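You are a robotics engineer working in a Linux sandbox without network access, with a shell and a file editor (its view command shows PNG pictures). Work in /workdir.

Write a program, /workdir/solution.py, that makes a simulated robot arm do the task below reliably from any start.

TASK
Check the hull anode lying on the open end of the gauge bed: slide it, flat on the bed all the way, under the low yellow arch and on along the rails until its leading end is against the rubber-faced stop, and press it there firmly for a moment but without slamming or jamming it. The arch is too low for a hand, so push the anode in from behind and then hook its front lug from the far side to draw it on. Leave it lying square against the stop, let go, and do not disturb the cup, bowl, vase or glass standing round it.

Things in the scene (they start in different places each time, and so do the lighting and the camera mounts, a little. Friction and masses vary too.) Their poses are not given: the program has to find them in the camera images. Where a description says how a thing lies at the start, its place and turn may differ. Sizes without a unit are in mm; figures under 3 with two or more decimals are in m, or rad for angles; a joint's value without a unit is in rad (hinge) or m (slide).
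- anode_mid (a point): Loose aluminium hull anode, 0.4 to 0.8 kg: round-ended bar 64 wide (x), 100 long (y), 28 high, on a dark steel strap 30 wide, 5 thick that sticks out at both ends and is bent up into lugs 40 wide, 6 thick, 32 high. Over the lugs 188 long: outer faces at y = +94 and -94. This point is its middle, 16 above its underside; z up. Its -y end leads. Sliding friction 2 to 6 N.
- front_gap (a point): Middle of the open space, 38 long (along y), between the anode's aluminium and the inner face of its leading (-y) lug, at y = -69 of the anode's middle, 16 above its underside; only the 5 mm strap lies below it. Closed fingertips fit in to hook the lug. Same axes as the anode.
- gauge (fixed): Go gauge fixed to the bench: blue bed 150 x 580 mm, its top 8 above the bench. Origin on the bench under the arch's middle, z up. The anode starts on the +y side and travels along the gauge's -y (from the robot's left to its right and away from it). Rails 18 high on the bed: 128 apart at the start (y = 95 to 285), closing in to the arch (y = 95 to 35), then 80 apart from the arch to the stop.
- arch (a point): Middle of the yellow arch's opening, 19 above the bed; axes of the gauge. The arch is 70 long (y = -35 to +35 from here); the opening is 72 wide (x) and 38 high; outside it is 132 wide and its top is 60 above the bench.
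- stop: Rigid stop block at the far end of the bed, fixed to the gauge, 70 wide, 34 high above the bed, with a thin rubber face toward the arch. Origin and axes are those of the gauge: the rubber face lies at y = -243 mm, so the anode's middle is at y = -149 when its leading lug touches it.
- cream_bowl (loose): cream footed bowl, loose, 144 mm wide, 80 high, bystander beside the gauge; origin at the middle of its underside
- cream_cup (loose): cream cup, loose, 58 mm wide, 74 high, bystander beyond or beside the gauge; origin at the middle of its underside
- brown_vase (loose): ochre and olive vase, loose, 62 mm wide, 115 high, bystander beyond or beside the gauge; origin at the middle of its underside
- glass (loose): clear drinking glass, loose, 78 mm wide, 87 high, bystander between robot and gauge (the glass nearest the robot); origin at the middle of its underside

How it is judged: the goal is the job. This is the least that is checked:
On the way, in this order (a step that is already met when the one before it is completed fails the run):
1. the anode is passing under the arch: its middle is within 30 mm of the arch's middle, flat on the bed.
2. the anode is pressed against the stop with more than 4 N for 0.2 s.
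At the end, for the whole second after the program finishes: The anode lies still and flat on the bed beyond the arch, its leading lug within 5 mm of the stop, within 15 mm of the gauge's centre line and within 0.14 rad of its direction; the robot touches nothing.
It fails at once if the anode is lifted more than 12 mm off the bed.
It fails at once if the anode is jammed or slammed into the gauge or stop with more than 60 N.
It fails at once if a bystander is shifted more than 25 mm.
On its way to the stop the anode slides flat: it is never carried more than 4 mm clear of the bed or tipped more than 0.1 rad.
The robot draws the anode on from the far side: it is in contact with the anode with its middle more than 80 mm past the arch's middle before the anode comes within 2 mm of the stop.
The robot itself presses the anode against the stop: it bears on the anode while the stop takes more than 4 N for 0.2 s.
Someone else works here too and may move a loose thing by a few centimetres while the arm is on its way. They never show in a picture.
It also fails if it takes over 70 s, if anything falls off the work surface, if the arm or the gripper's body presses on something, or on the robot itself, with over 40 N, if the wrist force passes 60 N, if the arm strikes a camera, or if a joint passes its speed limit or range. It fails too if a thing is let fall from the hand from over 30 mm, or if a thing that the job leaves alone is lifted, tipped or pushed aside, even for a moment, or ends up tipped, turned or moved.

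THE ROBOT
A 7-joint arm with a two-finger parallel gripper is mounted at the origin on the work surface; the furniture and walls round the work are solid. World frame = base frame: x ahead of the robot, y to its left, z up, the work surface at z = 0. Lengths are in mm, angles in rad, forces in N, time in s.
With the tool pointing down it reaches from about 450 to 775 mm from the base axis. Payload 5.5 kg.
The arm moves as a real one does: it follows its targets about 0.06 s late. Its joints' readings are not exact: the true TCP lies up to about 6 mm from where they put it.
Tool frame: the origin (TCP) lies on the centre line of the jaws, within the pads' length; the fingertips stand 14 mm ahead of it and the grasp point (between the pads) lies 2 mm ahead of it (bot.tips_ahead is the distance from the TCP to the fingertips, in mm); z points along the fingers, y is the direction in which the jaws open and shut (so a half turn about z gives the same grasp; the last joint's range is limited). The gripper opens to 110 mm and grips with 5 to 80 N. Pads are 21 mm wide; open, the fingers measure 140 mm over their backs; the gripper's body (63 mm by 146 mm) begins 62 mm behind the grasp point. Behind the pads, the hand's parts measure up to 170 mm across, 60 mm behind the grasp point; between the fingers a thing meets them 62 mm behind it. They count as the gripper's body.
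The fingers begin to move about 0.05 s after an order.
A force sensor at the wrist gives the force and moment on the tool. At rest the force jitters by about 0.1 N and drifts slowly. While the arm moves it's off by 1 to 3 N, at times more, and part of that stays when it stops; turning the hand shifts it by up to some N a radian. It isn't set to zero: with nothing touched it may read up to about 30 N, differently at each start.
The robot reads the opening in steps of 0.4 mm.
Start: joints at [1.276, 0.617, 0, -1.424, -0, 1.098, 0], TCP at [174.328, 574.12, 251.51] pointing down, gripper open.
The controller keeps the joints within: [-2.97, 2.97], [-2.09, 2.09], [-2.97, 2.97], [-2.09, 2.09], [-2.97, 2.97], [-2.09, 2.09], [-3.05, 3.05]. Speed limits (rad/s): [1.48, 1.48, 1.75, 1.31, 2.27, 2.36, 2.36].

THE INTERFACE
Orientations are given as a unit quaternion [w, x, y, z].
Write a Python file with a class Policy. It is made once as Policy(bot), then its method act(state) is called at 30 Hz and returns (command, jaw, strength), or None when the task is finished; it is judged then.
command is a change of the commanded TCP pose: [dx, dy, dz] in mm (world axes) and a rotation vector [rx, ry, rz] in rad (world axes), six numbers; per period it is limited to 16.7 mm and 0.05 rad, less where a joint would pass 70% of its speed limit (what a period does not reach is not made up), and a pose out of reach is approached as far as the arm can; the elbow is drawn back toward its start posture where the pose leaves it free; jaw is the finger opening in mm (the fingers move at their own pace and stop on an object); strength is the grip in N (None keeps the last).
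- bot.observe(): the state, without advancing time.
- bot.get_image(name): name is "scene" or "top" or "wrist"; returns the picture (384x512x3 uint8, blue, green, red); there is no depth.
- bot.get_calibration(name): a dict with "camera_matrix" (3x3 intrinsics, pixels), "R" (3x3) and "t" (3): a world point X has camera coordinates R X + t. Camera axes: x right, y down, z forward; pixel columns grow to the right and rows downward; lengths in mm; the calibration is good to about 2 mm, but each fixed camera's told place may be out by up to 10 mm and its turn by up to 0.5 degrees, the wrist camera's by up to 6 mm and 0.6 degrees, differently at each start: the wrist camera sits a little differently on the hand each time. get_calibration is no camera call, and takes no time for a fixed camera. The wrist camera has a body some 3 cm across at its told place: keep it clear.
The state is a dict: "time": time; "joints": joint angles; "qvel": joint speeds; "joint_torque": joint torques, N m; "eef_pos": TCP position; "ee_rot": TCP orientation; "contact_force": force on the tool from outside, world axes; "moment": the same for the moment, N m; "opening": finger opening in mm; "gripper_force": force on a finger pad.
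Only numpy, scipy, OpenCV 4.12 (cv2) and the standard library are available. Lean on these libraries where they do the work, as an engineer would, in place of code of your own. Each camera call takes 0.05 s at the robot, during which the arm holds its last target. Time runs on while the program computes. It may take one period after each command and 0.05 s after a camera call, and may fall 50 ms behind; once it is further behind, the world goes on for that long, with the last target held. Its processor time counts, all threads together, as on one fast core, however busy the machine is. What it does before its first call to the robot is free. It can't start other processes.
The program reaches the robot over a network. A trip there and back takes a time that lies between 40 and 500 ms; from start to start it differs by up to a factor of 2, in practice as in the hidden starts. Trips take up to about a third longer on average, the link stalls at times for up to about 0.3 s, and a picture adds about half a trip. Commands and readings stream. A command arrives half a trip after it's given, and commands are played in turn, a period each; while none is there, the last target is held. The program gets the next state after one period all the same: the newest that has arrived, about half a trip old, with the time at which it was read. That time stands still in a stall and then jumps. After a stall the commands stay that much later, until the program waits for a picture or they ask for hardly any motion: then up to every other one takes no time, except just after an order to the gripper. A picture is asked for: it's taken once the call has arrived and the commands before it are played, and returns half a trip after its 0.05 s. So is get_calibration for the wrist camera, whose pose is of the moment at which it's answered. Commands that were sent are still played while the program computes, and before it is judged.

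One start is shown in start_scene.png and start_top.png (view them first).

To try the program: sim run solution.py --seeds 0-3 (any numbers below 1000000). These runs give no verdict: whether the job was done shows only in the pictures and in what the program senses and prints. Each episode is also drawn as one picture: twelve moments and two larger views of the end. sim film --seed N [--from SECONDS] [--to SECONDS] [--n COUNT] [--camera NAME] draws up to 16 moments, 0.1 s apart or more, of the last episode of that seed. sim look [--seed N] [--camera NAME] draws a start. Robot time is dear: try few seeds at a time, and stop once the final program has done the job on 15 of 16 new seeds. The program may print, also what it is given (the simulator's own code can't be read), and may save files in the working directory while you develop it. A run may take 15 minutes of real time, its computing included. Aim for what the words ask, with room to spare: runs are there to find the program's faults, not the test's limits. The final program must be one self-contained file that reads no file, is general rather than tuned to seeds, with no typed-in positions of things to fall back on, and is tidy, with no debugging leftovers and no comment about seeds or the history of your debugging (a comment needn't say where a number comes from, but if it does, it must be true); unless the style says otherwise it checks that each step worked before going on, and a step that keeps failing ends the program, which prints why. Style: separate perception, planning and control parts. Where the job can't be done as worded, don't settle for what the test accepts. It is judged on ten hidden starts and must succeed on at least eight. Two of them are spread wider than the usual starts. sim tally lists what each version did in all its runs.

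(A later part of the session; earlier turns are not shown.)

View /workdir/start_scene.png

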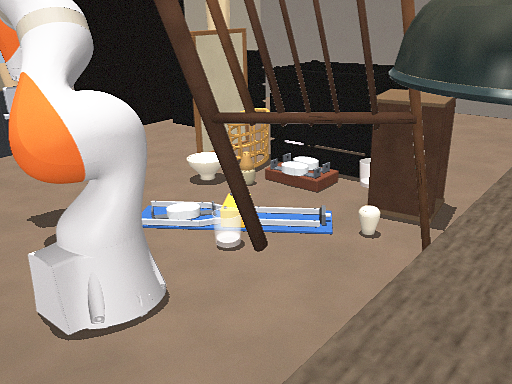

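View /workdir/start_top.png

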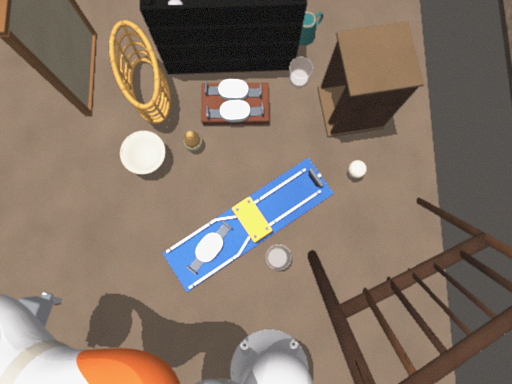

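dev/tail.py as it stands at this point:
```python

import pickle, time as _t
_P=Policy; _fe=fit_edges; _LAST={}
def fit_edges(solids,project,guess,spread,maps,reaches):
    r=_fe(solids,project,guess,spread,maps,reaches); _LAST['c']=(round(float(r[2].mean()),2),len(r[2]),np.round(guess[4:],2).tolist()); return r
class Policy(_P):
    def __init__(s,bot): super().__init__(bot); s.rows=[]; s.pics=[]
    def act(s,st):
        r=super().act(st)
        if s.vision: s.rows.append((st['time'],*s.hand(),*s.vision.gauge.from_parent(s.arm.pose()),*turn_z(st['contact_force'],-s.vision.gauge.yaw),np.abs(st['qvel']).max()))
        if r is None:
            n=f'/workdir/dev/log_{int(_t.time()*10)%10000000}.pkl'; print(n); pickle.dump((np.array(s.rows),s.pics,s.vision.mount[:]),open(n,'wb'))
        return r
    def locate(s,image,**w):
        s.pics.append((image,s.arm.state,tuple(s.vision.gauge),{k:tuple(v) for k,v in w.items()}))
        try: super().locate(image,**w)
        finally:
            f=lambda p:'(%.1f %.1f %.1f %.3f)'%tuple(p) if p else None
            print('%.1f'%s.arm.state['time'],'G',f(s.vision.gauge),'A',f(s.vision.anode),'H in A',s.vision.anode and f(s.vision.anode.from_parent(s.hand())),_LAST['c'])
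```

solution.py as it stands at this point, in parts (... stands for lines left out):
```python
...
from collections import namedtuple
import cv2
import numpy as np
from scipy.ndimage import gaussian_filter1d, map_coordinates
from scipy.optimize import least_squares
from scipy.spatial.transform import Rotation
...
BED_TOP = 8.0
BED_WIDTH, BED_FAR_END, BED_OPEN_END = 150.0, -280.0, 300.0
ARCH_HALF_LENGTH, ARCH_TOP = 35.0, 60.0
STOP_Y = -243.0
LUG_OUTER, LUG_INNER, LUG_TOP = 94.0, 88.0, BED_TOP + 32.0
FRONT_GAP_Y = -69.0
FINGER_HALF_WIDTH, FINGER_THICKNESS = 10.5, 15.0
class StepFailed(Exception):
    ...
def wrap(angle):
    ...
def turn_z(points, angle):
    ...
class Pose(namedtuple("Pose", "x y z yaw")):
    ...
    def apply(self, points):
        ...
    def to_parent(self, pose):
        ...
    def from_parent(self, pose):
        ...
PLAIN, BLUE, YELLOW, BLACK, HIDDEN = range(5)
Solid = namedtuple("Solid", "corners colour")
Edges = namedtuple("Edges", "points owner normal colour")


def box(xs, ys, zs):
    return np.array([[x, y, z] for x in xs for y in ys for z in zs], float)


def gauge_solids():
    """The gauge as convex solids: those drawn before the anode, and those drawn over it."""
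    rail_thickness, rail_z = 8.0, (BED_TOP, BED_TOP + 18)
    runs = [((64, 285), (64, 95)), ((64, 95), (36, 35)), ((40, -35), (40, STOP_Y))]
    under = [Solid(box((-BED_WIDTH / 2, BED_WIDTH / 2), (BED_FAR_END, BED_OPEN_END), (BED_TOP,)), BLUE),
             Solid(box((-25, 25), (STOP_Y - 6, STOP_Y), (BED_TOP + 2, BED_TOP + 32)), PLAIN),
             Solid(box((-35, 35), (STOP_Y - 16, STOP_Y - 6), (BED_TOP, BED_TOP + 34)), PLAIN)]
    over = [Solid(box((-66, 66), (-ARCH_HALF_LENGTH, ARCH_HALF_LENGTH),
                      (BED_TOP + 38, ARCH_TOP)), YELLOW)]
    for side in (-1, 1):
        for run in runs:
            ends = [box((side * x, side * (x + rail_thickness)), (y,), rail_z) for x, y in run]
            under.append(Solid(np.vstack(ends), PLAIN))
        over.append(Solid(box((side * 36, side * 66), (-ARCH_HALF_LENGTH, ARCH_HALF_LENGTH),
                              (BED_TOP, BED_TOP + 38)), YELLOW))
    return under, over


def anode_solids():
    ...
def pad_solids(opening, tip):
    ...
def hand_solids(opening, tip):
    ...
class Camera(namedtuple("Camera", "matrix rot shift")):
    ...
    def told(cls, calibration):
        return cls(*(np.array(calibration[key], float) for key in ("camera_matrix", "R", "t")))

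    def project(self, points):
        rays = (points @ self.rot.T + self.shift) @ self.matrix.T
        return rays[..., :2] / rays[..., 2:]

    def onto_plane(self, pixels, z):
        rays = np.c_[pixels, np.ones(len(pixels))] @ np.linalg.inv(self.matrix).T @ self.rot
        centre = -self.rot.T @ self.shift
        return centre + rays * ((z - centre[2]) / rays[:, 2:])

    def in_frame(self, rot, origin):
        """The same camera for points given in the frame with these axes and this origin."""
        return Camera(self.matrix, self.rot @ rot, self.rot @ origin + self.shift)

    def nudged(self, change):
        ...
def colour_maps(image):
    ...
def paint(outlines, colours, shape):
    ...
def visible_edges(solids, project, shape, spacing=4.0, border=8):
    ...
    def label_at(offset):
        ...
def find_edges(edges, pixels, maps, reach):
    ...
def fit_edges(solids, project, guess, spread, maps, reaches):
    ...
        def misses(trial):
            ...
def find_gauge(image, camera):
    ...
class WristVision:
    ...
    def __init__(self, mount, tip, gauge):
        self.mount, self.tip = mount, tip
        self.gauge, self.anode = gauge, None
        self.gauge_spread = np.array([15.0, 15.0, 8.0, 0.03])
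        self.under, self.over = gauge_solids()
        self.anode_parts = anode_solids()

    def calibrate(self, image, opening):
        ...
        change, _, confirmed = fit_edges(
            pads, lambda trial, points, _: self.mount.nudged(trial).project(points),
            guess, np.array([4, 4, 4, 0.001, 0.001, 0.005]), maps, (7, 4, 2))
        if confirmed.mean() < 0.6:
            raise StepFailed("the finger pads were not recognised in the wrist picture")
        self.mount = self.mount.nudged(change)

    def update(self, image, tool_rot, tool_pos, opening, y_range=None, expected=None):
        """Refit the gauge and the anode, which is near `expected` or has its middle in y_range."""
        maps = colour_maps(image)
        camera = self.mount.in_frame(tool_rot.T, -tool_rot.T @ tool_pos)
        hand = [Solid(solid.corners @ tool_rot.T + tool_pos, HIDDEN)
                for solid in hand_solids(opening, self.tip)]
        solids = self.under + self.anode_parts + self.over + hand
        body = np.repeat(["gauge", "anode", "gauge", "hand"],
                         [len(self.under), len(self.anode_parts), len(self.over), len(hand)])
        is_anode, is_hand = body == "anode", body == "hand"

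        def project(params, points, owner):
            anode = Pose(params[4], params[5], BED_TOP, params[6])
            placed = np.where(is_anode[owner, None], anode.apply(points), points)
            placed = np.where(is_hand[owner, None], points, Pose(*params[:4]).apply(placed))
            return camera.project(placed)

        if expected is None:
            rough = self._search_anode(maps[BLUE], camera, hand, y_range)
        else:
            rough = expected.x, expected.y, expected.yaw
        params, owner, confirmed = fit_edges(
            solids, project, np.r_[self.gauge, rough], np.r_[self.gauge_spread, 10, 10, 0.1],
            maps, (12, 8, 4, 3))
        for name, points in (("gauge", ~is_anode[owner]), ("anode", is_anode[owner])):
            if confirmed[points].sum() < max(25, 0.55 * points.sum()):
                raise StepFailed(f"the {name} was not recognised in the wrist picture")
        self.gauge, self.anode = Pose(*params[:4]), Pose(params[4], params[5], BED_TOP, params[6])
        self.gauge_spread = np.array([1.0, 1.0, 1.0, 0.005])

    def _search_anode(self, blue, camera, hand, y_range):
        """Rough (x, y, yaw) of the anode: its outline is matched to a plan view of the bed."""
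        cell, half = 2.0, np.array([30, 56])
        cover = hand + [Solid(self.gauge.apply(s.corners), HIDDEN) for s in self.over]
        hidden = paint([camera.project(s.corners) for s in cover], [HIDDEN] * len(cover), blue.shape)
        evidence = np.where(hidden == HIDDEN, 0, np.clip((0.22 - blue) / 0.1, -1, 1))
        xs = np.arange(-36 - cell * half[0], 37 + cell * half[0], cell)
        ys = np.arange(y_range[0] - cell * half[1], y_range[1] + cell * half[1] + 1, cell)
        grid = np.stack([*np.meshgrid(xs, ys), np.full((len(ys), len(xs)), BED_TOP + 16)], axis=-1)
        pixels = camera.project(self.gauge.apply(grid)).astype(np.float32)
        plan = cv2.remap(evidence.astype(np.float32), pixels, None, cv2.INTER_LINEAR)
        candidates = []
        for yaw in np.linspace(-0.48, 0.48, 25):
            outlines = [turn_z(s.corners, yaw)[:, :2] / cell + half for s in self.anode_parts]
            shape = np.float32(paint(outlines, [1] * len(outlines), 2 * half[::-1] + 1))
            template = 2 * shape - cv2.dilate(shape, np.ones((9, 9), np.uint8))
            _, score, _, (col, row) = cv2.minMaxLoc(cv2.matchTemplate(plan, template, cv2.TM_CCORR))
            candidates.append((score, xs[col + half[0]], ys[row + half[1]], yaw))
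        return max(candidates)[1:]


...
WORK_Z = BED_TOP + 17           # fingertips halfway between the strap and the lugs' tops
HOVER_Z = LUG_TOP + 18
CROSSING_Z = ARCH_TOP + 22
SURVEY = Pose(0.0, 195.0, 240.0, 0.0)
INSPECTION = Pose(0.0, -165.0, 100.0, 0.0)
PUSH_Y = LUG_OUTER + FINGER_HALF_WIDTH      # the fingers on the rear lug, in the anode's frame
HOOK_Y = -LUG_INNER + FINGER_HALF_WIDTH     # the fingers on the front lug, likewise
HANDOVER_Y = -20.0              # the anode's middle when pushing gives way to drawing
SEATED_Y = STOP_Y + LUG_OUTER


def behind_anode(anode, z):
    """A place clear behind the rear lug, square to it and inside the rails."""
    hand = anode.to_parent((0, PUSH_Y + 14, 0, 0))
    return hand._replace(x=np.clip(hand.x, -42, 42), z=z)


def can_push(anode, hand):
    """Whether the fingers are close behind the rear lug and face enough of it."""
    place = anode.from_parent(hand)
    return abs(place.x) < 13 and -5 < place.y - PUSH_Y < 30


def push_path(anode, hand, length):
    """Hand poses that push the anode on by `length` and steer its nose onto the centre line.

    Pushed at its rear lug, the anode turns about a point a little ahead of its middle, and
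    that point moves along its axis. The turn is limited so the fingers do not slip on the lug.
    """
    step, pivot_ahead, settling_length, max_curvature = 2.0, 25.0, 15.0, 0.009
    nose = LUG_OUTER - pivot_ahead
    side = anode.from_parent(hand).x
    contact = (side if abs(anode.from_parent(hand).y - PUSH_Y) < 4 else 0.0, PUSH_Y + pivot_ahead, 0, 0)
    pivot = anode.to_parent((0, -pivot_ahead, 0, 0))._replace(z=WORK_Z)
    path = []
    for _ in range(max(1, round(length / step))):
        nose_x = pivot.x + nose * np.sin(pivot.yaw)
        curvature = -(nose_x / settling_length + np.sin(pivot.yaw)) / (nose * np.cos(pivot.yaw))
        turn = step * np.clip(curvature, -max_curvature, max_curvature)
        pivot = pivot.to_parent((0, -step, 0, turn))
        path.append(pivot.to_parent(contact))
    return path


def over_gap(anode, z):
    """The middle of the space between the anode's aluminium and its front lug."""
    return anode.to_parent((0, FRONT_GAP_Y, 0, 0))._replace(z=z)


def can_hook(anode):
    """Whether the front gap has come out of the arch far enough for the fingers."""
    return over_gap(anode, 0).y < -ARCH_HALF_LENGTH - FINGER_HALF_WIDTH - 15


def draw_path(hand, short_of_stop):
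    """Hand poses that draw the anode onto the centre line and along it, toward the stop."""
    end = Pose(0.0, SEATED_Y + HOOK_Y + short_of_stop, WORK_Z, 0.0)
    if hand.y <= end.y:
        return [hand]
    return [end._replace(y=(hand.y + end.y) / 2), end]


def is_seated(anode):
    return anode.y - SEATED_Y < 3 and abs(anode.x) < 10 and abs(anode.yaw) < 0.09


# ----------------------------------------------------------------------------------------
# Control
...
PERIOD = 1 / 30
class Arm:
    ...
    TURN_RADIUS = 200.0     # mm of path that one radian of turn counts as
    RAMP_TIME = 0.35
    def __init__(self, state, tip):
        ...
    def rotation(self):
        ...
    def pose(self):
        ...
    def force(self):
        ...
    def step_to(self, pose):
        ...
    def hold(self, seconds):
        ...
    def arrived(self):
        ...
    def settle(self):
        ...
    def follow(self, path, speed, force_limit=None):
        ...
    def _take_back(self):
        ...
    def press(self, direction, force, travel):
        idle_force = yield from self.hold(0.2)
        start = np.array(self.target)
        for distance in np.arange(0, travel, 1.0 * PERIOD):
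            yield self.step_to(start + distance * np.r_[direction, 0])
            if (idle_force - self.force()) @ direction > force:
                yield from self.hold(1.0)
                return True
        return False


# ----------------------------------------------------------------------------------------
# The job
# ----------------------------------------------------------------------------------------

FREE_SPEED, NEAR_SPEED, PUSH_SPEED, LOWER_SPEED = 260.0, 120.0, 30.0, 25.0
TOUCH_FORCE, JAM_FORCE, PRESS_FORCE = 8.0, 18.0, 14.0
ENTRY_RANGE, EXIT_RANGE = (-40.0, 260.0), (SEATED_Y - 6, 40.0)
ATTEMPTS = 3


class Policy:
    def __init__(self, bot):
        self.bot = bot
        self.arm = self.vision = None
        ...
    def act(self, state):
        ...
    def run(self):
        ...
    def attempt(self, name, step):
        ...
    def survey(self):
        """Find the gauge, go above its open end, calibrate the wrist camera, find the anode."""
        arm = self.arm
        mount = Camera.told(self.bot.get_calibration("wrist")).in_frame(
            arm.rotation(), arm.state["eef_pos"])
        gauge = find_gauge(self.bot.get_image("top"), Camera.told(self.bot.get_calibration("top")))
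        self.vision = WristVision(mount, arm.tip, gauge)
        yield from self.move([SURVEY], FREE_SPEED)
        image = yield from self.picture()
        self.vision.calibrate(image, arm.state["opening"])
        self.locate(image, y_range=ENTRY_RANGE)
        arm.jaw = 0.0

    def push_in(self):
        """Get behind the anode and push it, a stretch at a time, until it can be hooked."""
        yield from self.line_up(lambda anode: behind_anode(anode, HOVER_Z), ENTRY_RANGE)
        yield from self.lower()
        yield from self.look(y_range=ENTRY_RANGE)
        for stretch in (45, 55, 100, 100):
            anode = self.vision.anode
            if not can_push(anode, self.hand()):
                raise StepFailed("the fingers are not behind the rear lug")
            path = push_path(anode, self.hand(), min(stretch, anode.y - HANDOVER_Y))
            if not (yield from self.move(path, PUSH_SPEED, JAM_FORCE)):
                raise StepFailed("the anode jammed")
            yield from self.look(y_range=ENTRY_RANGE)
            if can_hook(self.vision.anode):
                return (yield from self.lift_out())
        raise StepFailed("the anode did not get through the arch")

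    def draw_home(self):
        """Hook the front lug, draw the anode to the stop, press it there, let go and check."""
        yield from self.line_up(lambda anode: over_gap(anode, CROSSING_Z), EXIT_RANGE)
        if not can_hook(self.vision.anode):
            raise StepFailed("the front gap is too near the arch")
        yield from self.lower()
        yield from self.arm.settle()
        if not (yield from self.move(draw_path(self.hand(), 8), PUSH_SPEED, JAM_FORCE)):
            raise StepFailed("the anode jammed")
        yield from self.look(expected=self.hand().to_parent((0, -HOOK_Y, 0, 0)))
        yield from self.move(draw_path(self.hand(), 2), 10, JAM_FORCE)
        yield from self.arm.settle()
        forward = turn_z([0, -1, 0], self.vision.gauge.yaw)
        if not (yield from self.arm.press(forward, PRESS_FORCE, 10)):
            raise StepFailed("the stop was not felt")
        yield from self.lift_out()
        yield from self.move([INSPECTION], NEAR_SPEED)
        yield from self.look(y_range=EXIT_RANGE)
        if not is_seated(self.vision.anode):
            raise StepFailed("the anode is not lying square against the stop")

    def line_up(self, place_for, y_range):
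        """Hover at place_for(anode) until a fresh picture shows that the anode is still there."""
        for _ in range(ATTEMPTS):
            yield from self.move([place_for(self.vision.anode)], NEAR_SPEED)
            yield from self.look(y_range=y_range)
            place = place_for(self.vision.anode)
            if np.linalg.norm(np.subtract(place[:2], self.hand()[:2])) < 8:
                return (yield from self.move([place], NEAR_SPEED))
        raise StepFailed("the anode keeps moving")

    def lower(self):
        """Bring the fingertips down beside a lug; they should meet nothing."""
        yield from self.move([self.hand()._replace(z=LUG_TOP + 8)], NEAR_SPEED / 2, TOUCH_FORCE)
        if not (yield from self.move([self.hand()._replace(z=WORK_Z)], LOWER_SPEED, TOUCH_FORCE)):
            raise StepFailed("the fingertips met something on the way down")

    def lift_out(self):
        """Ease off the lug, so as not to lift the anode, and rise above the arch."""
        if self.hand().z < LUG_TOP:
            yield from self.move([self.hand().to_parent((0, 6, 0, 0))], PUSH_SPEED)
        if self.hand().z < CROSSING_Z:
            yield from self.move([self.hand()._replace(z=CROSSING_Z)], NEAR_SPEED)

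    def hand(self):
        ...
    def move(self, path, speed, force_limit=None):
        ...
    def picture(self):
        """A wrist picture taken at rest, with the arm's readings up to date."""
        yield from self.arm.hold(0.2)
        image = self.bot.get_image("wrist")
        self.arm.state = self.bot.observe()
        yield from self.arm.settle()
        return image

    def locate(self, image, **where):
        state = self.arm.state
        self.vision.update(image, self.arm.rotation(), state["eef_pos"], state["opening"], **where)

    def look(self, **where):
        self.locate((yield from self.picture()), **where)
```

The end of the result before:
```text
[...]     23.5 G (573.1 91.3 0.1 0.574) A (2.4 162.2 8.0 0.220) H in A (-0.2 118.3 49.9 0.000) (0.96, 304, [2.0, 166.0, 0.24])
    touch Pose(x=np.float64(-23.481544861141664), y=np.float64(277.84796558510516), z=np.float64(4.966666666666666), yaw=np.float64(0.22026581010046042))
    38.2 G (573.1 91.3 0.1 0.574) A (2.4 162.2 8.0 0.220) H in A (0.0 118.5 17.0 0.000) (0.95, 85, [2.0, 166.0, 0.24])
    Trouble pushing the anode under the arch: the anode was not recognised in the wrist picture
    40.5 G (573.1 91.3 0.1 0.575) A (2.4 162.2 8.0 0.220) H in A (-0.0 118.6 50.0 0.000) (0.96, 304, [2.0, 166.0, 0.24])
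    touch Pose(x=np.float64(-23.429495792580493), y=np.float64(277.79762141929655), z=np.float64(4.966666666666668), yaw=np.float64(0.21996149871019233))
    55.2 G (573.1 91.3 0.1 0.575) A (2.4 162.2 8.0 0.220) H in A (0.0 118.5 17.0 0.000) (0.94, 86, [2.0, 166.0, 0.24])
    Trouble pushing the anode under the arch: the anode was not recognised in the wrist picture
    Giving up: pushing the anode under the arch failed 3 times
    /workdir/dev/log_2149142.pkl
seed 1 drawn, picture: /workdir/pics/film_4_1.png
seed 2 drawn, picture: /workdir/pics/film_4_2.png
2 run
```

```bash
cd /workdir; python3 -c "
import pickle,numpy as np,cv2
np.set_printoptions(precision=2,suppress=True,linewidth=200)
R,P,_=pickle.load(open('dev/log_2149217.pkl','rb'))
i=np.argmin(R[:,3]); print(R[i-45:i+25:3][:,[0,3,7,9,10,11]])
m=(R[:,0]>19)&(R[:,0]<30); print(R[m][::6])
R2,P2,_=pickle.load(open('dev/log_2149142.pkl','rb'))
I=[p[0] for p in P[:8]]+[P2[2][0]]
cv2.imwrite('m0.png',np.vstack([np.hstack(I[0:3]),np.hstack(I[3:6]),np.hstack(I[6:9])]))
"; python3 -c "import matplotlib"
```

View /workdir/m0.png

```text
[[15.5   6.8   6.94 -4.81 -0.94 -2.08]
 [15.6   6.7   6.84 -4.91 -0.89 -2.16]
 [15.7   6.6   6.75 -5.01 -0.95 -2.22]
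 [15.8   6.5   6.65 -4.84 -0.83 -2.24]
 [15.9   6.4   6.55 -4.89 -0.79 -2.18]
 [16.    6.3   6.45 -5.05 -0.8  -2.19]
 [16.1   6.2   6.35 -5.03 -0.77 -2.1 ]
 [16.2   6.1   6.25 -5.13 -0.58 -2.14]
 [16.3   6.    6.14 -4.94 -0.6  -2.09]
 [16.4   5.9   6.04 -5.04 -0.8  -2.09]
 [16.5   5.8   5.94 -5.1  -0.73 -2.05]
 [16.6   5.7   5.85 -5.05 -0.67 -2.09]
 [16.7   5.6   5.74 -5.14 -0.53 -1.97]
 [16.8   5.5   5.64 -5.12 -0.64 -2.07]
 [16.9   5.4   5.55 -5.   -0.73 -1.88]
 [17.    5.3   5.48 -5.85 -0.8   2.38]
 [17.1   5.3   5.44 -6.84 -0.98  6.99]
 [17.2   5.3   5.44 -7.1  -1.18  7.45]
 [17.3   5.3   5.45 -7.08 -0.86  7.33]
 [17.4   5.3   5.44 -7.09 -1.07  7.42]
 [17.5   5.3   5.45 -7.04 -1.07  7.29]
 [17.6   5.3   5.44 -7.07 -1.13  7.37]
 [17.7   5.3   5.43 -6.98 -1.04  7.34]
 [17.8   5.3   5.44 -7.14 -0.93  7.31]]
[[ 19.03 -40.34 269.56  25.     0.33 -40.32 269.53  24.62   0.33  -5.18  -1.    -1.95   0.02]
 [ 19.43 -40.21 269.41  24.92   0.33 -40.35 269.63  24.92   0.33  -5.06  -1.13  -2.22   0.  ]
 [ 19.63 -38.76 266.53  24.94   0.32 -39.94 268.85  24.93   0.33  -5.29  -0.82  -2.22   0.03]
 [ 19.83 -36.16 261.39  24.96   0.32 -38.04 265.08  24.95   0.32  -4.93  -1.13  -2.27   0.05]
 [ 20.03 -33.52 256.16  24.99   0.31 -35.4  259.83  24.98   0.32  -5.15  -0.53  -2.22   0.06]
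 [ 20.23 -30.15 253.8   25.     0.29 -32.7  255.03  24.99   0.31  -4.93   0.24  -2.63   0.04]
 [ 20.43 -26.61 252.19  25.     0.27 -29.18 253.37  24.98   0.29  -4.73   0.3   -3.76   0.06]
 [ 20.63 -23.09 250.51  25.     0.25 -25.66 251.73  24.98   0.26  -5.8   -0.02  -3.16   0.07]
 [ 20.83 -19.62 248.74  25.     0.22 -22.16 250.03  24.97   0.24  -5.74   0.11  -3.     0.07]
 [ 21.03 -16.19 246.91  25.     0.2  -18.69 248.24  24.97   0.22  -5.11   0.4   -3.36   0.07]
 [ 21.23 -12.8  244.98  25.     0.18 -15.27 246.39  24.98   0.19  -5.48   0.59  -3.63   0.07]
 [ 21.43  -9.46 242.98  25.     0.16 -11.91 244.45  24.96   0.17  -5.09   0.43  -3.02   0.07]
 [ 21.63  -6.16 240.91  25.     0.13  -8.57 242.41  24.97   0.15  -5.12   0.28  -3.18   0.07]
 [ 21.83  -2.91 238.77  25.     0.11  -5.28 240.33  24.97   0.13  -4.8    0.65  -2.66   0.07]
 [ 22.03   0.29 236.54  25.     0.09  -2.05 238.15  24.97   0.1   -4.89   0.79  -3.66   0.08]
 [ 22.23   3.43 234.25  25.     0.06   1.14 235.92  24.97   0.08  -4.66   0.41  -3.17   0.08]
 [ 22.43   6.53 231.89  25.     0.04   4.27 233.6   24.97   0.06  -4.87   0.64  -3.04   0.08]
 [ 22.63   9.57 229.46  25.     0.02   7.35 231.21  24.98   0.04  -5.2    0.99  -2.89   0.08]
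 [ 22.83  12.56 226.95  25.    -0.    10.38 228.77  24.97   0.01  -4.52   0.86  -2.91   0.08]
 [ 23.03  15.48 224.38  25.    -0.03  13.35 226.25  24.98  -0.01  -4.51   1.26  -3.28   0.08]
 [ 23.23  18.36 221.75  25.    -0.05  16.26 223.65  24.97  -0.03  -4.46   0.76  -3.09   0.08]
 [ 23.43  20.11 219.78  25.    -0.06  18.98 221.06  24.99  -0.05  -4.18   1.14  -3.26   0.06]
 [ 23.63  20.38 219.47  25.    -0.07  20.24 219.61  24.97  -0.06  -4.49   1.1   -3.42   0.03]
 [ 24.03  20.35 218.89  24.78  -0.07  20.13 219.41  24.73  -0.07  -4.16   0.06  -2.26   0.  ]
 [ 24.23  21.6  215.5   25.    -0.07  20.55 218.25  24.82  -0.07  -4.44   1.68  -3.17   0.04]
 [ 24.43  23.22 210.73  25.    -0.09  22.1  214.25  24.98  -0.08  -4.62   1.4   -3.45   0.04]
 [ 24.63  23.98 205.2   25.    -0.1   23.49 209.23  24.98  -0.09  -4.26   1.48  -3.76   0.05]
 [ 24.83  23.88 199.32  25.    -0.1   24.01 203.55  24.98  -0.1   -4.04   1.47  -3.5    0.06]
 [ 25.03  23.18 193.43  25.    -0.1   23.69 197.65  24.99  -0.1   -3.98   1.06  -3.28   0.07]
 [ 25.23  22.15 187.62  25.    -0.1   22.87 191.79  24.99  -0.1   -4.13   1.38  -2.36   0.07]
 [ 25.43  20.96 181.88  25.    -0.09  21.8  186.01  25.    -0.1   -4.35   1.47  -2.12   0.07]
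 [ 25.63  19.72 176.18  25.    -0.09  20.59 180.27  25.    -0.09  -4.42   1.18  -2.26   0.07]
 [ 25.83  18.46 170.49  25.    -0.08  19.34 174.62  25.01  -0.09  -4.03   1.78  -1.49   0.07]
 [ 26.03  17.31 165.09  25.    -0.08  18.11 168.92  25.02  -0.08  -4.44   1.27  -1.61   0.07]
 [ 26.23  16.77 162.52  25.    -0.07  17.06 164.07  25.01  -0.08  -4.2    1.2   -1.96   0.04]
 [ 26.43  16.75 162.42  25.    -0.07  16.75 162.47  25.02  -0.07  -4.4    1.41  -1.81   0.01]
 [ 26.83  16.11 155.21  25.16  -0.08  16.59 156.45  25.29  -0.07  -4.05   2.    -1.42   0.01]
 [ 27.03  14.27 151.21  25.    -0.07  15.77 154.36  25.13  -0.08  -3.9    2.65   0.03   0.03]
 [ 27.23  12.2  146.3   25.    -0.06  13.68 149.93  25.06  -0.07  -4.26   2.12   0.14   0.09]
 [ 27.43  10.52 140.99  25.    -0.05  11.72 144.9   25.06  -0.06  -4.26   2.33  -0.09   0.09]
 [ 27.63   9.2  135.41  25.    -0.04  10.15 139.48  25.05  -0.05  -4.25   1.8   -0.25   0.08]
 [ 27.83   8.17 129.68  25.    -0.04   8.94 133.86  25.06  -0.04  -4.15   1.99   0.46   0.08]
 [ 28.03   7.35 123.85  25.    -0.03   7.98 128.08  25.07  -0.03  -3.93   1.9    0.05   0.07]
 [ 28.23   6.69 117.97  25.    -0.03   7.21 122.24  25.06  -0.03  -4.17   1.55  -0.07   0.07]
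 [ 28.43   6.14 112.07  25.    -0.02   6.57 116.35  25.06  -0.03  -4.83   1.61  -0.25   0.07]
 [ 28.63   5.68 106.15  25.    -0.02   6.04 110.44  25.06  -0.02  -4.79   1.83  -0.1    0.06]
 [ 28.83   5.28 100.21  25.    -0.02   5.61 104.52  25.06  -0.02  -4.12   1.99   0.01   0.06]
 [ 29.03   4.94  94.27  25.    -0.02   5.24  98.57  25.06  -0.02  -4.09   1.51   0.3    0.06]
 [ 29.23   4.63  88.33  25.    -0.02   4.89  92.64  25.05  -0.02  -4.52   2.22  -0.41   0.06]
 [ 29.43   4.45  84.46  25.    -0.01   4.6   86.94  25.05  -0.02  -4.29   1.65  -0.26   0.05]
 [ 29.63   4.43  83.86  25.    -0.01   4.46  84.1   25.05  -0.01  -4.25   1.24  -0.01   0.02]]
Traceback (most recent call last):
  File "<string>", line 1, in <module>
    import matplotlib
ModuleNotFoundError: No module named 'matplotlib'
```

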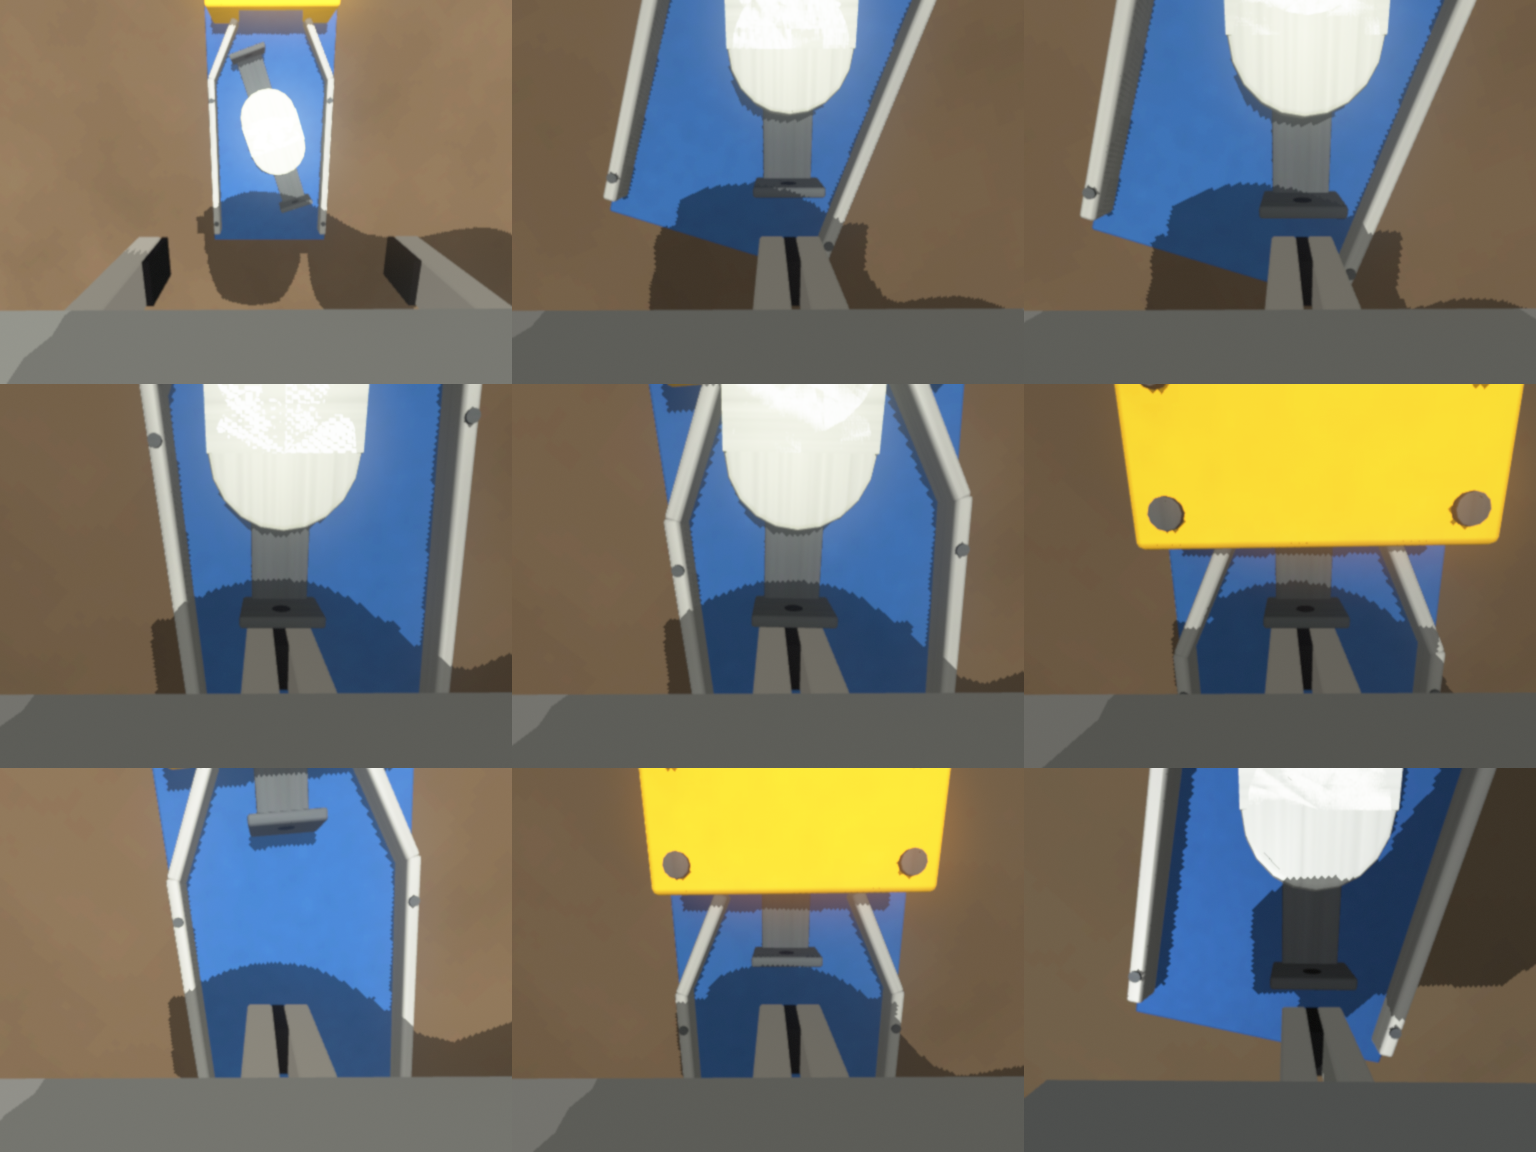

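```bash
cd /workdir; python3 - <<'E'
s=open('solution.py').read()
def rep(a,b):
    global s
    assert s.count(a)==1,a
    s=s.replace(a,b)
def between(a,b,new):
    global s
    i=s.index(a); j=s.index(b,i); s=s[:i]+new+s[j:]
rep('''def gauge_solids():
    """The gauge as convex solids: those drawn before the anode, and those drawn over it."""''','''def gauge_solids(near_y):
    """The gauge as convex solids: those drawn before the anode, and those drawn over it.

    They are cut off out of sight, 250 mm from near_y, so that no corner is behind the camera.
    """''')
rep('''    return under, over
''','''    for solid in under + over:
        solid.corners[:, 1] = np.clip(solid.corners[:, 1], near_y - 250, near_y + 250)
    return under, over
''')
rep('''    def onto_plane(self, pixels, z):
        rays = np.c_[pixels, np.ones(len(pixels))] @ np.linalg.inv(self.matrix).T @ self.rot
        centre = -self.rot.T @ self.shift
        return centre + rays * ((z - centre[2]) / rays[:, 2:])
''','''    def centre(self):
        return -self.rot.T @ self.shift

    def onto_plane(self, pixels, z):
        rays = np.c_[pixels, np.ones(len(pixels))] @ np.linalg.inv(self.matrix).T @ self.rot
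        return self.centre() + rays * ((z - self.centre()[2]) / rays[:, 2:])
''')
rep('''        self.gauge, self.anode = gauge, None
''','''        self.gauge, self.anode = gauge, Pose(0.0, 170.0, BED_TOP, 0.0)
''') if 0 else None
rep('''        self.under, self.over = gauge_solids()
''','')
between('    def update(self','        def project(params','''    def update(self, image, tool_rot, tool_pos, opening, search):
        """Refit the gauge and the anode; with `search`, the anode may have been moved."""
        maps = colour_maps(image)
        camera = self.mount.in_frame(tool_rot.T, -tool_rot.T @ tool_pos)
        under, over = gauge_solids(self.gauge.from_parent((*camera.centre(), 0)).y)
        hand = [Solid(solid.corners @ tool_rot.T + tool_pos, HIDDEN)
                for solid in hand_solids(opening, self.tip)]
        solids = under + self.anode_parts + over + hand
        body = np.repeat(["gauge", "anode", "gauge", "hand"],
                         [len(under), len(self.anode_parts), len(over), len(hand)])
        is_anode, is_hand = body == "anode", body == "hand"

''')
between('        if expected is None:','        params, owner, confirmed','''        if search:
            cover = hand + [Solid(self.gauge.apply(solid.corners), HIDDEN) for solid in over]
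            rough = self._search_anode(maps[BLUE], camera, cover)
        else:
            rough = self.anode.x, self.anode.y, self.anode.yaw
''')
between('    def _search_anode','        hidden = paint','''    def _search_anode(self, blue, camera, cover):
        """Rough (x, y, yaw) of the anode: its outline is matched to a plan view of the bed."""
        cell, half = 2.0, np.array([30, 56])
        if self.anode is None:
            y_range = ARCH_HALF_LENGTH, BED_OPEN_END - 40
        else:
            y_range = max(self.anode.y - 60, STOP_Y + LUG_OUTER), self.anode.y + 60
''')
between('def push_path','def over_gap','''def push_path(anode, hand, length):
    """Hand poses that push the anode on by `length`, steering it clear of rails and arch.

    Pushed at its rear lug, the anode turns about a point a little ahead of its middle, and
    that point moves along its axis. The turn is limited so the fingers do not slip on the lug.
    """
    steps, pivot_ahead, max_curvature, wanted_clearance = 60, 25.0, 0.009, 8.0
    step = (anode.y - HANDOVER_Y) / steps
    knots = np.linspace(0, steps - 1, 13)
    start = anode.apply([0, -pivot_ahead, 0])
    half_outline = np.array([[20, -LUG_OUTER], [23, -41], [32, -18], [32, 18], [23, 41],
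                             [20, LUG_OUTER], [FINGER_THICKNESS, PUSH_Y + FINGER_HALF_WIDTH]])
    across, along = np.vstack([half_outline, half_outline * [-1, 1]]).T[:, :, None]

    def roll_out(steering):
        yaw = anode.yaw + step * max_curvature * np.cumsum(np.interp(range(steps), knots, steering))
        return (start[0] + step * np.cumsum(np.sin(yaw)) - pivot_ahead * np.sin(yaw),
                start[1] - step * np.cumsum(np.cos(yaw)) + pivot_ahead * np.cos(yaw), yaw)

    def costs(steering):
        x, y, yaw = roll_out(steering)
        outline_x = x + across * np.cos(yaw) - along * np.sin(yaw)
        outline_y = y + across * np.sin(yaw) + along * np.cos(yaw)
        clearance = np.interp(outline_y, *CHANNEL) - np.abs(outline_x)
        crowding = np.maximum(wanted_clearance - clearance, 0)
        return np.r_[crowding.ravel(), 5 * steering, x[-1], 100 * yaw[-1]]

    steering = least_squares(costs, np.zeros(len(knots)), bounds=(-1, 1), max_nfev=25).x
    place = anode.from_parent(hand)
    contact = (place.x if abs(place.y - PUSH_Y) < 4 else 0.0, PUSH_Y, 0, 0)
    path = [Pose(x, y, WORK_Z, yaw).to_parent(contact) for x, y, yaw in zip(*roll_out(steering))]
    return path[:max(1, round(length / step))]


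def carried(hand, contact_y):
    """Where the anode lies if the fingers bear squarely on the middle of a lug."""
    return hand.to_parent((0, -contact_y, 0, 0))._replace(z=BED_TOP)


''')
rep('''SEATED_Y = STOP_Y + LUG_OUTER
''','''SEATED_Y = STOP_Y + LUG_OUTER
CHANNEL = (-45, -35, 35, 95), (40, 36, 36, 64)      # y, and half the free width there
''')
rep('''ENTRY_RANGE, EXIT_RANGE = (-40.0, 260.0), (SEATED_Y - 6, 40.0)
''','')
rep("self.locate(image, y_range=ENTRY_RANGE)","self.locate(image, search=True)")
rep(''', ENTRY_RANGE)
        yield from self.lower()
        yield from self.look(y_range=ENTRY_RANGE)''',''')
        yield from self.lower()
        yield from self.look(search=True)''')
rep('''            path = push_path(anode, self.hand(), min(stretch, anode.y - HANDOVER_Y))
            if not (yield from self.move(path, PUSH_SPEED, JAM_FORCE)):
                raise StepFailed("the anode jammed")
            yield from self.look(y_range=ENTRY_RANGE)
''','''            yield from self.slide(push_path(anode, self.hand(), stretch), PUSH_Y)
''')
rep(", EXIT_RANGE)\n        if not can_hook",")\n        if not can_hook")
between("        if not (yield from self.move(draw_path(self.hand(), 8)","        yield from self.move(draw_path(self.hand(), 2)","        yield from self.slide(draw_path(self.hand(), 8), HOOK_Y)\n")
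rep("self.look(y_range=EXIT_RANGE)","self.look(search=True)")
rep("def line_up(self, place_for, y_range)","def line_up(self, place_for)")
rep("self.look(y_range=y_range)","self.look(search=True)")
rep('''    def lift_out(self):''','''    def slide(self, path, contact_y):
        """Slide the anode with the fingers on a lug, then see that it came along."""
        free = yield from self.move(path, PUSH_SPEED, JAM_FORCE)
        self.vision.anode = carried(self.hand(), contact_y)
        if not free:
            raise StepFailed("the anode jammed")
        yield from self.look(search=False)

    def lift_out(self):''')
s=s.replace("image, **where)","image, search)").replace('state["opening"], **where)','state["opening"], search)').replace("def look(self, **where)","def look(self, search)").replace("self.picture()), **where)","self.picture()), search)")
rep("np.arange(0, travel, 1.0 * PERIOD)","np.arange(0, travel, 0.5 * PERIOD)")
open('solution.py','w').write(s)
t=open('dev/tail.py').read()
t=t.replace("def locate(s,image,**w)","def locate(s,image,search)").replace("{k:tuple(v) for k,v in w.items()}","s.vision.anode and tuple(s.vision.anode),search").replace("locate(image,**w)","locate(image,search)")
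open('dev/tail.py','w').write(t)
E
cat > dev/plan.py <<'E'
import sys,time; sys.path.insert(0,'.')
from solution import *
for a in [(-2.5,157,.323),(2,162,.22),(12,150,.15),(15,170,-.2),(20,185,0),(0,130,.2),(0,0,.02)]:
    A=Pose(a[0],a[1],8,a[2]); t=time.time(); p=push_path(A,behind_anode(A,25),500); print(a,round(time.time()-t,3))
    print('  ',' '.join('(%.0f %.0f %.2f)'%(c.x,c.y,c.yaw) for c in [carried(h,PUSH_Y) for h in p[4::5]]))
E
python3 dev/plan.py; cat solution.py dev/tail.py > dev/try.py; sim run dev/try.py --seeds 1-2
```

```text
(-2.5, 157, 0.323) 0.036
   (4 144 0.19) (9 129 0.06) (12 115 -0.08) (13 100 -0.18) (10 85 -0.21) (6 71 -0.16) (3 56 -0.08) (1 42 -0.03) (-0 27 -0.00) (-0 12 0.00) (-0 -3 -0.00) (-0 -17 -0.00)
(2, 162, 0.22) 0.037
   (7 147 0.10) (11 132 -0.03) (12 117 -0.13) (11 102 -0.18) (8 87 -0.17) (4 72 -0.12) (1 57 -0.04) (-0 42 -0.00) (-0 27 0.00) (-0 12 0.00) (-0 -3 -0.00) (-0 -18 -0.00)
(12, 150, 0.15) 0.029
   (16 136 0.02) (19 122 -0.10) (19 108 -0.20) (16 94 -0.23) (13 80 -0.24) (9 66 -0.20) (5 52 -0.15) (2 39 -0.07) (0 24 -0.01) (-0 10 0.00) (-0 -4 -0.00) (-0 -18 -0.00)
(15, 170, -0.2) 0.022
   (11 155 -0.18) (8 139 -0.14) (5 123 -0.11) (3 108 -0.07) (2 92 -0.04) (1 76 -0.02) (0 60 -0.00) (-0 45 0.00) (-0 29 0.00) (-0 13 -0.00) (-0 -3 -0.00) (-0 -19 -0.00)
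(20, 185, 0) 0.023
   (21 168 -0.09) (21 151 -0.16) (18 134 -0.20) (15 117 -0.22) (11 100 -0.21) (7 84 -0.17) (3 67 -0.09) (1 50 -0.03) (-0 33 0.00) (-0 16 0.00) (-0 -1 -0.00) (-0 -18 -0.00)
(0, 130, 0.2) 0.019
   (4 118 0.09) (7 106 -0.02) (9 93 -0.13) (8 80 -0.18) (5 68 -0.14) (2 56 -0.07) (1 44 -0.02) (0 31 -0.00) (-0 19 0.00) (-0 6 -0.00) (-0 -6 -0.00) (-0 -19 -0.00)
(0, 0, 0.02) 0.008
   (0 -2 0.02) (0 -3 0.02) (0 -5 0.02) (0 -7 0.02) (0 -8 0.02) (0 -10 0.02) (0 -12 0.02) (0 -13 0.02) (0 -15 0.02) (0 -17 0.02) (0 -18 0.02) (0 -20 0.02)
seed 1: ran (43.57 s, 0.5 s of it while the program computed)
  peaks (forces smoothed over 0.04 s; joint_speed as a share of its limit): {'wrist_N': 3.0, 'joint_speed': 0.36}
  printed:
    2.6 G (470.3 266.2 -2.1 0.833) A (-2.8 157.1 8.0 0.324) H in A (22.7 46.6 234.1 -0.323) (0.98, 353, [-8.0, 145.0, 0.32])
    5.0 G (471.3 264.7 0.0 0.832) A (-2.4 157.3 8.0 0.326) H in A (0.7 120.0 47.9 -0.002) (0.96, 296, [-4.0, 159.13, 0.32])
    7.5 G (471.3 264.5 0.0 0.832) A (-2.2 157.2 8.0 0.328) H in A (0.1 118.8 17.0 -0.001) (0.92, 335, [-4.0, 161.32, 0.32])
    12.1 G (471.8 265.0 0.3 0.834) A (10.5 113.8 8.0 -0.067) H in A (2.3 105.6 16.7 -0.006) (0.95, 287, [12.73, 114.78, -0.07])
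    15.5 G (467.9 268.7 -0.6 0.835) A (3.1 52.3 8.0 -0.076) H in A (2.1 105.4 17.9 -0.003) (0.81, 366, [4.96, 58.47, -0.08])
    18.8 G (469.8 267.5 -3.8 0.833) A (-0.4 -16.6 8.0 0.004) H in A (2.3 103.4 20.2 -0.003) (0.91, 381, [2.05, -19.89, -0.0])
    22.2 G (467.4 271.5 -3.5 0.833) A (-0.0 -20.0 8.0 -0.005) H in A (-1.1 -70.1 73.7 0.008) (0.98, 480, [2.0, -18.56, 0.0])
    29.7 G (467.4 271.5 -3.5 0.833) A (-0.0 -141.0 8.0 0.000) H in A (0.0 -77.5 17.0 0.000) (0.8, 320, [-0.0, -141.0, 0.0])
    Trouble drawing the anode to the stop: the anode was not recognised in the wrist picture
    31.7 G (470.1 271.0 -4.0 0.831) A (-0.4 -137.5 8.0 -0.008) H in A (-0.1 -70.2 74.4 0.010) (0.98, 368, [0.0, -141.0, 0.0])
    35.4 G (470.1 271.0 -4.0 0.831) A (-0.0 -141.0 8.0 0.000) H in A (0.0 -77.5 17.0 0.000) (0.83, 311, [-0.0, -141.0, 0.0])
    Trouble drawing the anode to the stop: the anode was not recognised in the wrist picture
    37.4 G (469.9 271.0 -3.9 0.832) A (-0.5 -141.3 8.0 -0.006) H in A (0.9 -68.9 73.9 0.006) (0.98, 335, [0.0, -141.0, 0.0])
    40.9 G (469.9 271.0 -3.9 0.832) A (-0.0 -141.0 8.0 0.000) H in A (0.0 -77.5 17.0 0.000) (0.81, 311, [-0.0, -141.0, 0.0])
    Trouble drawing the anode to the stop: the anode was not recognised in the wrist picture
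    Giving up: drawing the anode to the stop failed 3 times
    /workdir/dev/log_2150732.pkl
seed 2: ran (44.38 s, 0.41 s of it while the program computed)
  peaks (forces smoothed over 0.04 s; joint_speed as a share of its limit): {'wrist_N': 3.18, 'joint_speed': 0.24}
  printed:
    3.3 G (572.1 91.9 -1.7 0.575) A (2.0 161.7 8.0 0.216) H in A (13.7 27.5 233.7 -0.215) (0.98, 346, [-8.0, 167.0, 0.2])
    5.8 G (573.0 91.0 -0.0 0.574) A (2.4 162.1 8.0 0.221) H in A (-0.2 119.5 48.3 -0.004) (0.96, 305, [2.0, 163.71, 0.24])
    8.3 G (573.2 91.0 0.2 0.574) A (2.6 162.0 8.0 0.220) H in A (-0.3 118.8 16.8 0.001) (0.9, 352, [2.0, 166.14, 0.24])
    12.7 G (570.7 96.3 0.4 0.576) A (10.3 110.3 8.0 -0.140) H in A (1.9 105.7 16.8 -0.004) (0.95, 295, [12.44, 117.15, -0.14])
    15.7 G (570.9 96.8 0.1 0.577) A (1.2 55.3 8.0 -0.034) H in A (1.8 105.6 17.3 -0.004) (0.78, 371, [2.94, 56.62, -0.04])
    19.2 G (572.9 94.6 -3.9 0.575) A (-0.9 -15.8 8.0 -0.000) H in A (2.1 103.3 21.0 0.001) (0.89, 379, [1.73, -19.98, -0.0])
    22.6 G (571.8 98.7 -3.4 0.576) A (-0.1 -19.7 8.0 -0.008) H in A (-1.6 -69.2 73.5 0.008) (0.98, 478, [4.0, -17.82, -0.04])
    30.3 G (571.8 98.7 -3.4 0.576) A (-0.0 -141.0 8.0 0.000) H in A (0.0 -77.5 17.0 0.000) (0.81, 319, [-0.0, -141.0, 0.0])
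    Trouble drawing the anode to the stop: the anode was not recognised in the wrist picture
    32.4 G (574.4 97.4 -4.2 0.573) A (-0.9 -137.5 8.0 -0.002) H in A (0.1 -69.9 74.8 0.005) (0.96, 364, [0.0, -141.0, 0.0])
    36.1 G (574.4 97.4 -4.2 0.573) A (0.0 -141.0 8.0 0.000) H in A (0.0 -77.5 17.0 0.000) (0.88, 309, [0.0, -141.0, 0.0])
    Trouble drawing the anode to the stop: the anode was not recognised in the wrist picture
    38.1 G (574.5 97.5 -4.2 0.573) A (-1.2 -141.5 8.0 0.002) H in A (1.0 -68.6 74.0 -0.001) (0.95, 334, [0.0, -141.0, 0.0])
    41.7 G (574.5 97.5 -4.2 0.573) A (-0.0 -141.0 8.0 0.000) H in A (0.0 -77.5 17.0 0.000) (0.88, 309, [-0.0, -141.0, 0.0])
    Trouble drawing the anode to the stop: the anode was not recognised in the wrist picture
    Giving up: drawing the anode to the stop failed 3 times
    /workdir/dev/log_2150747.pkl
seed 1 drawn, picture: /workdir/pics/film_6_1.png
seed 2 drawn, picture: /workdir/pics/film_6_2.png
2 run
```

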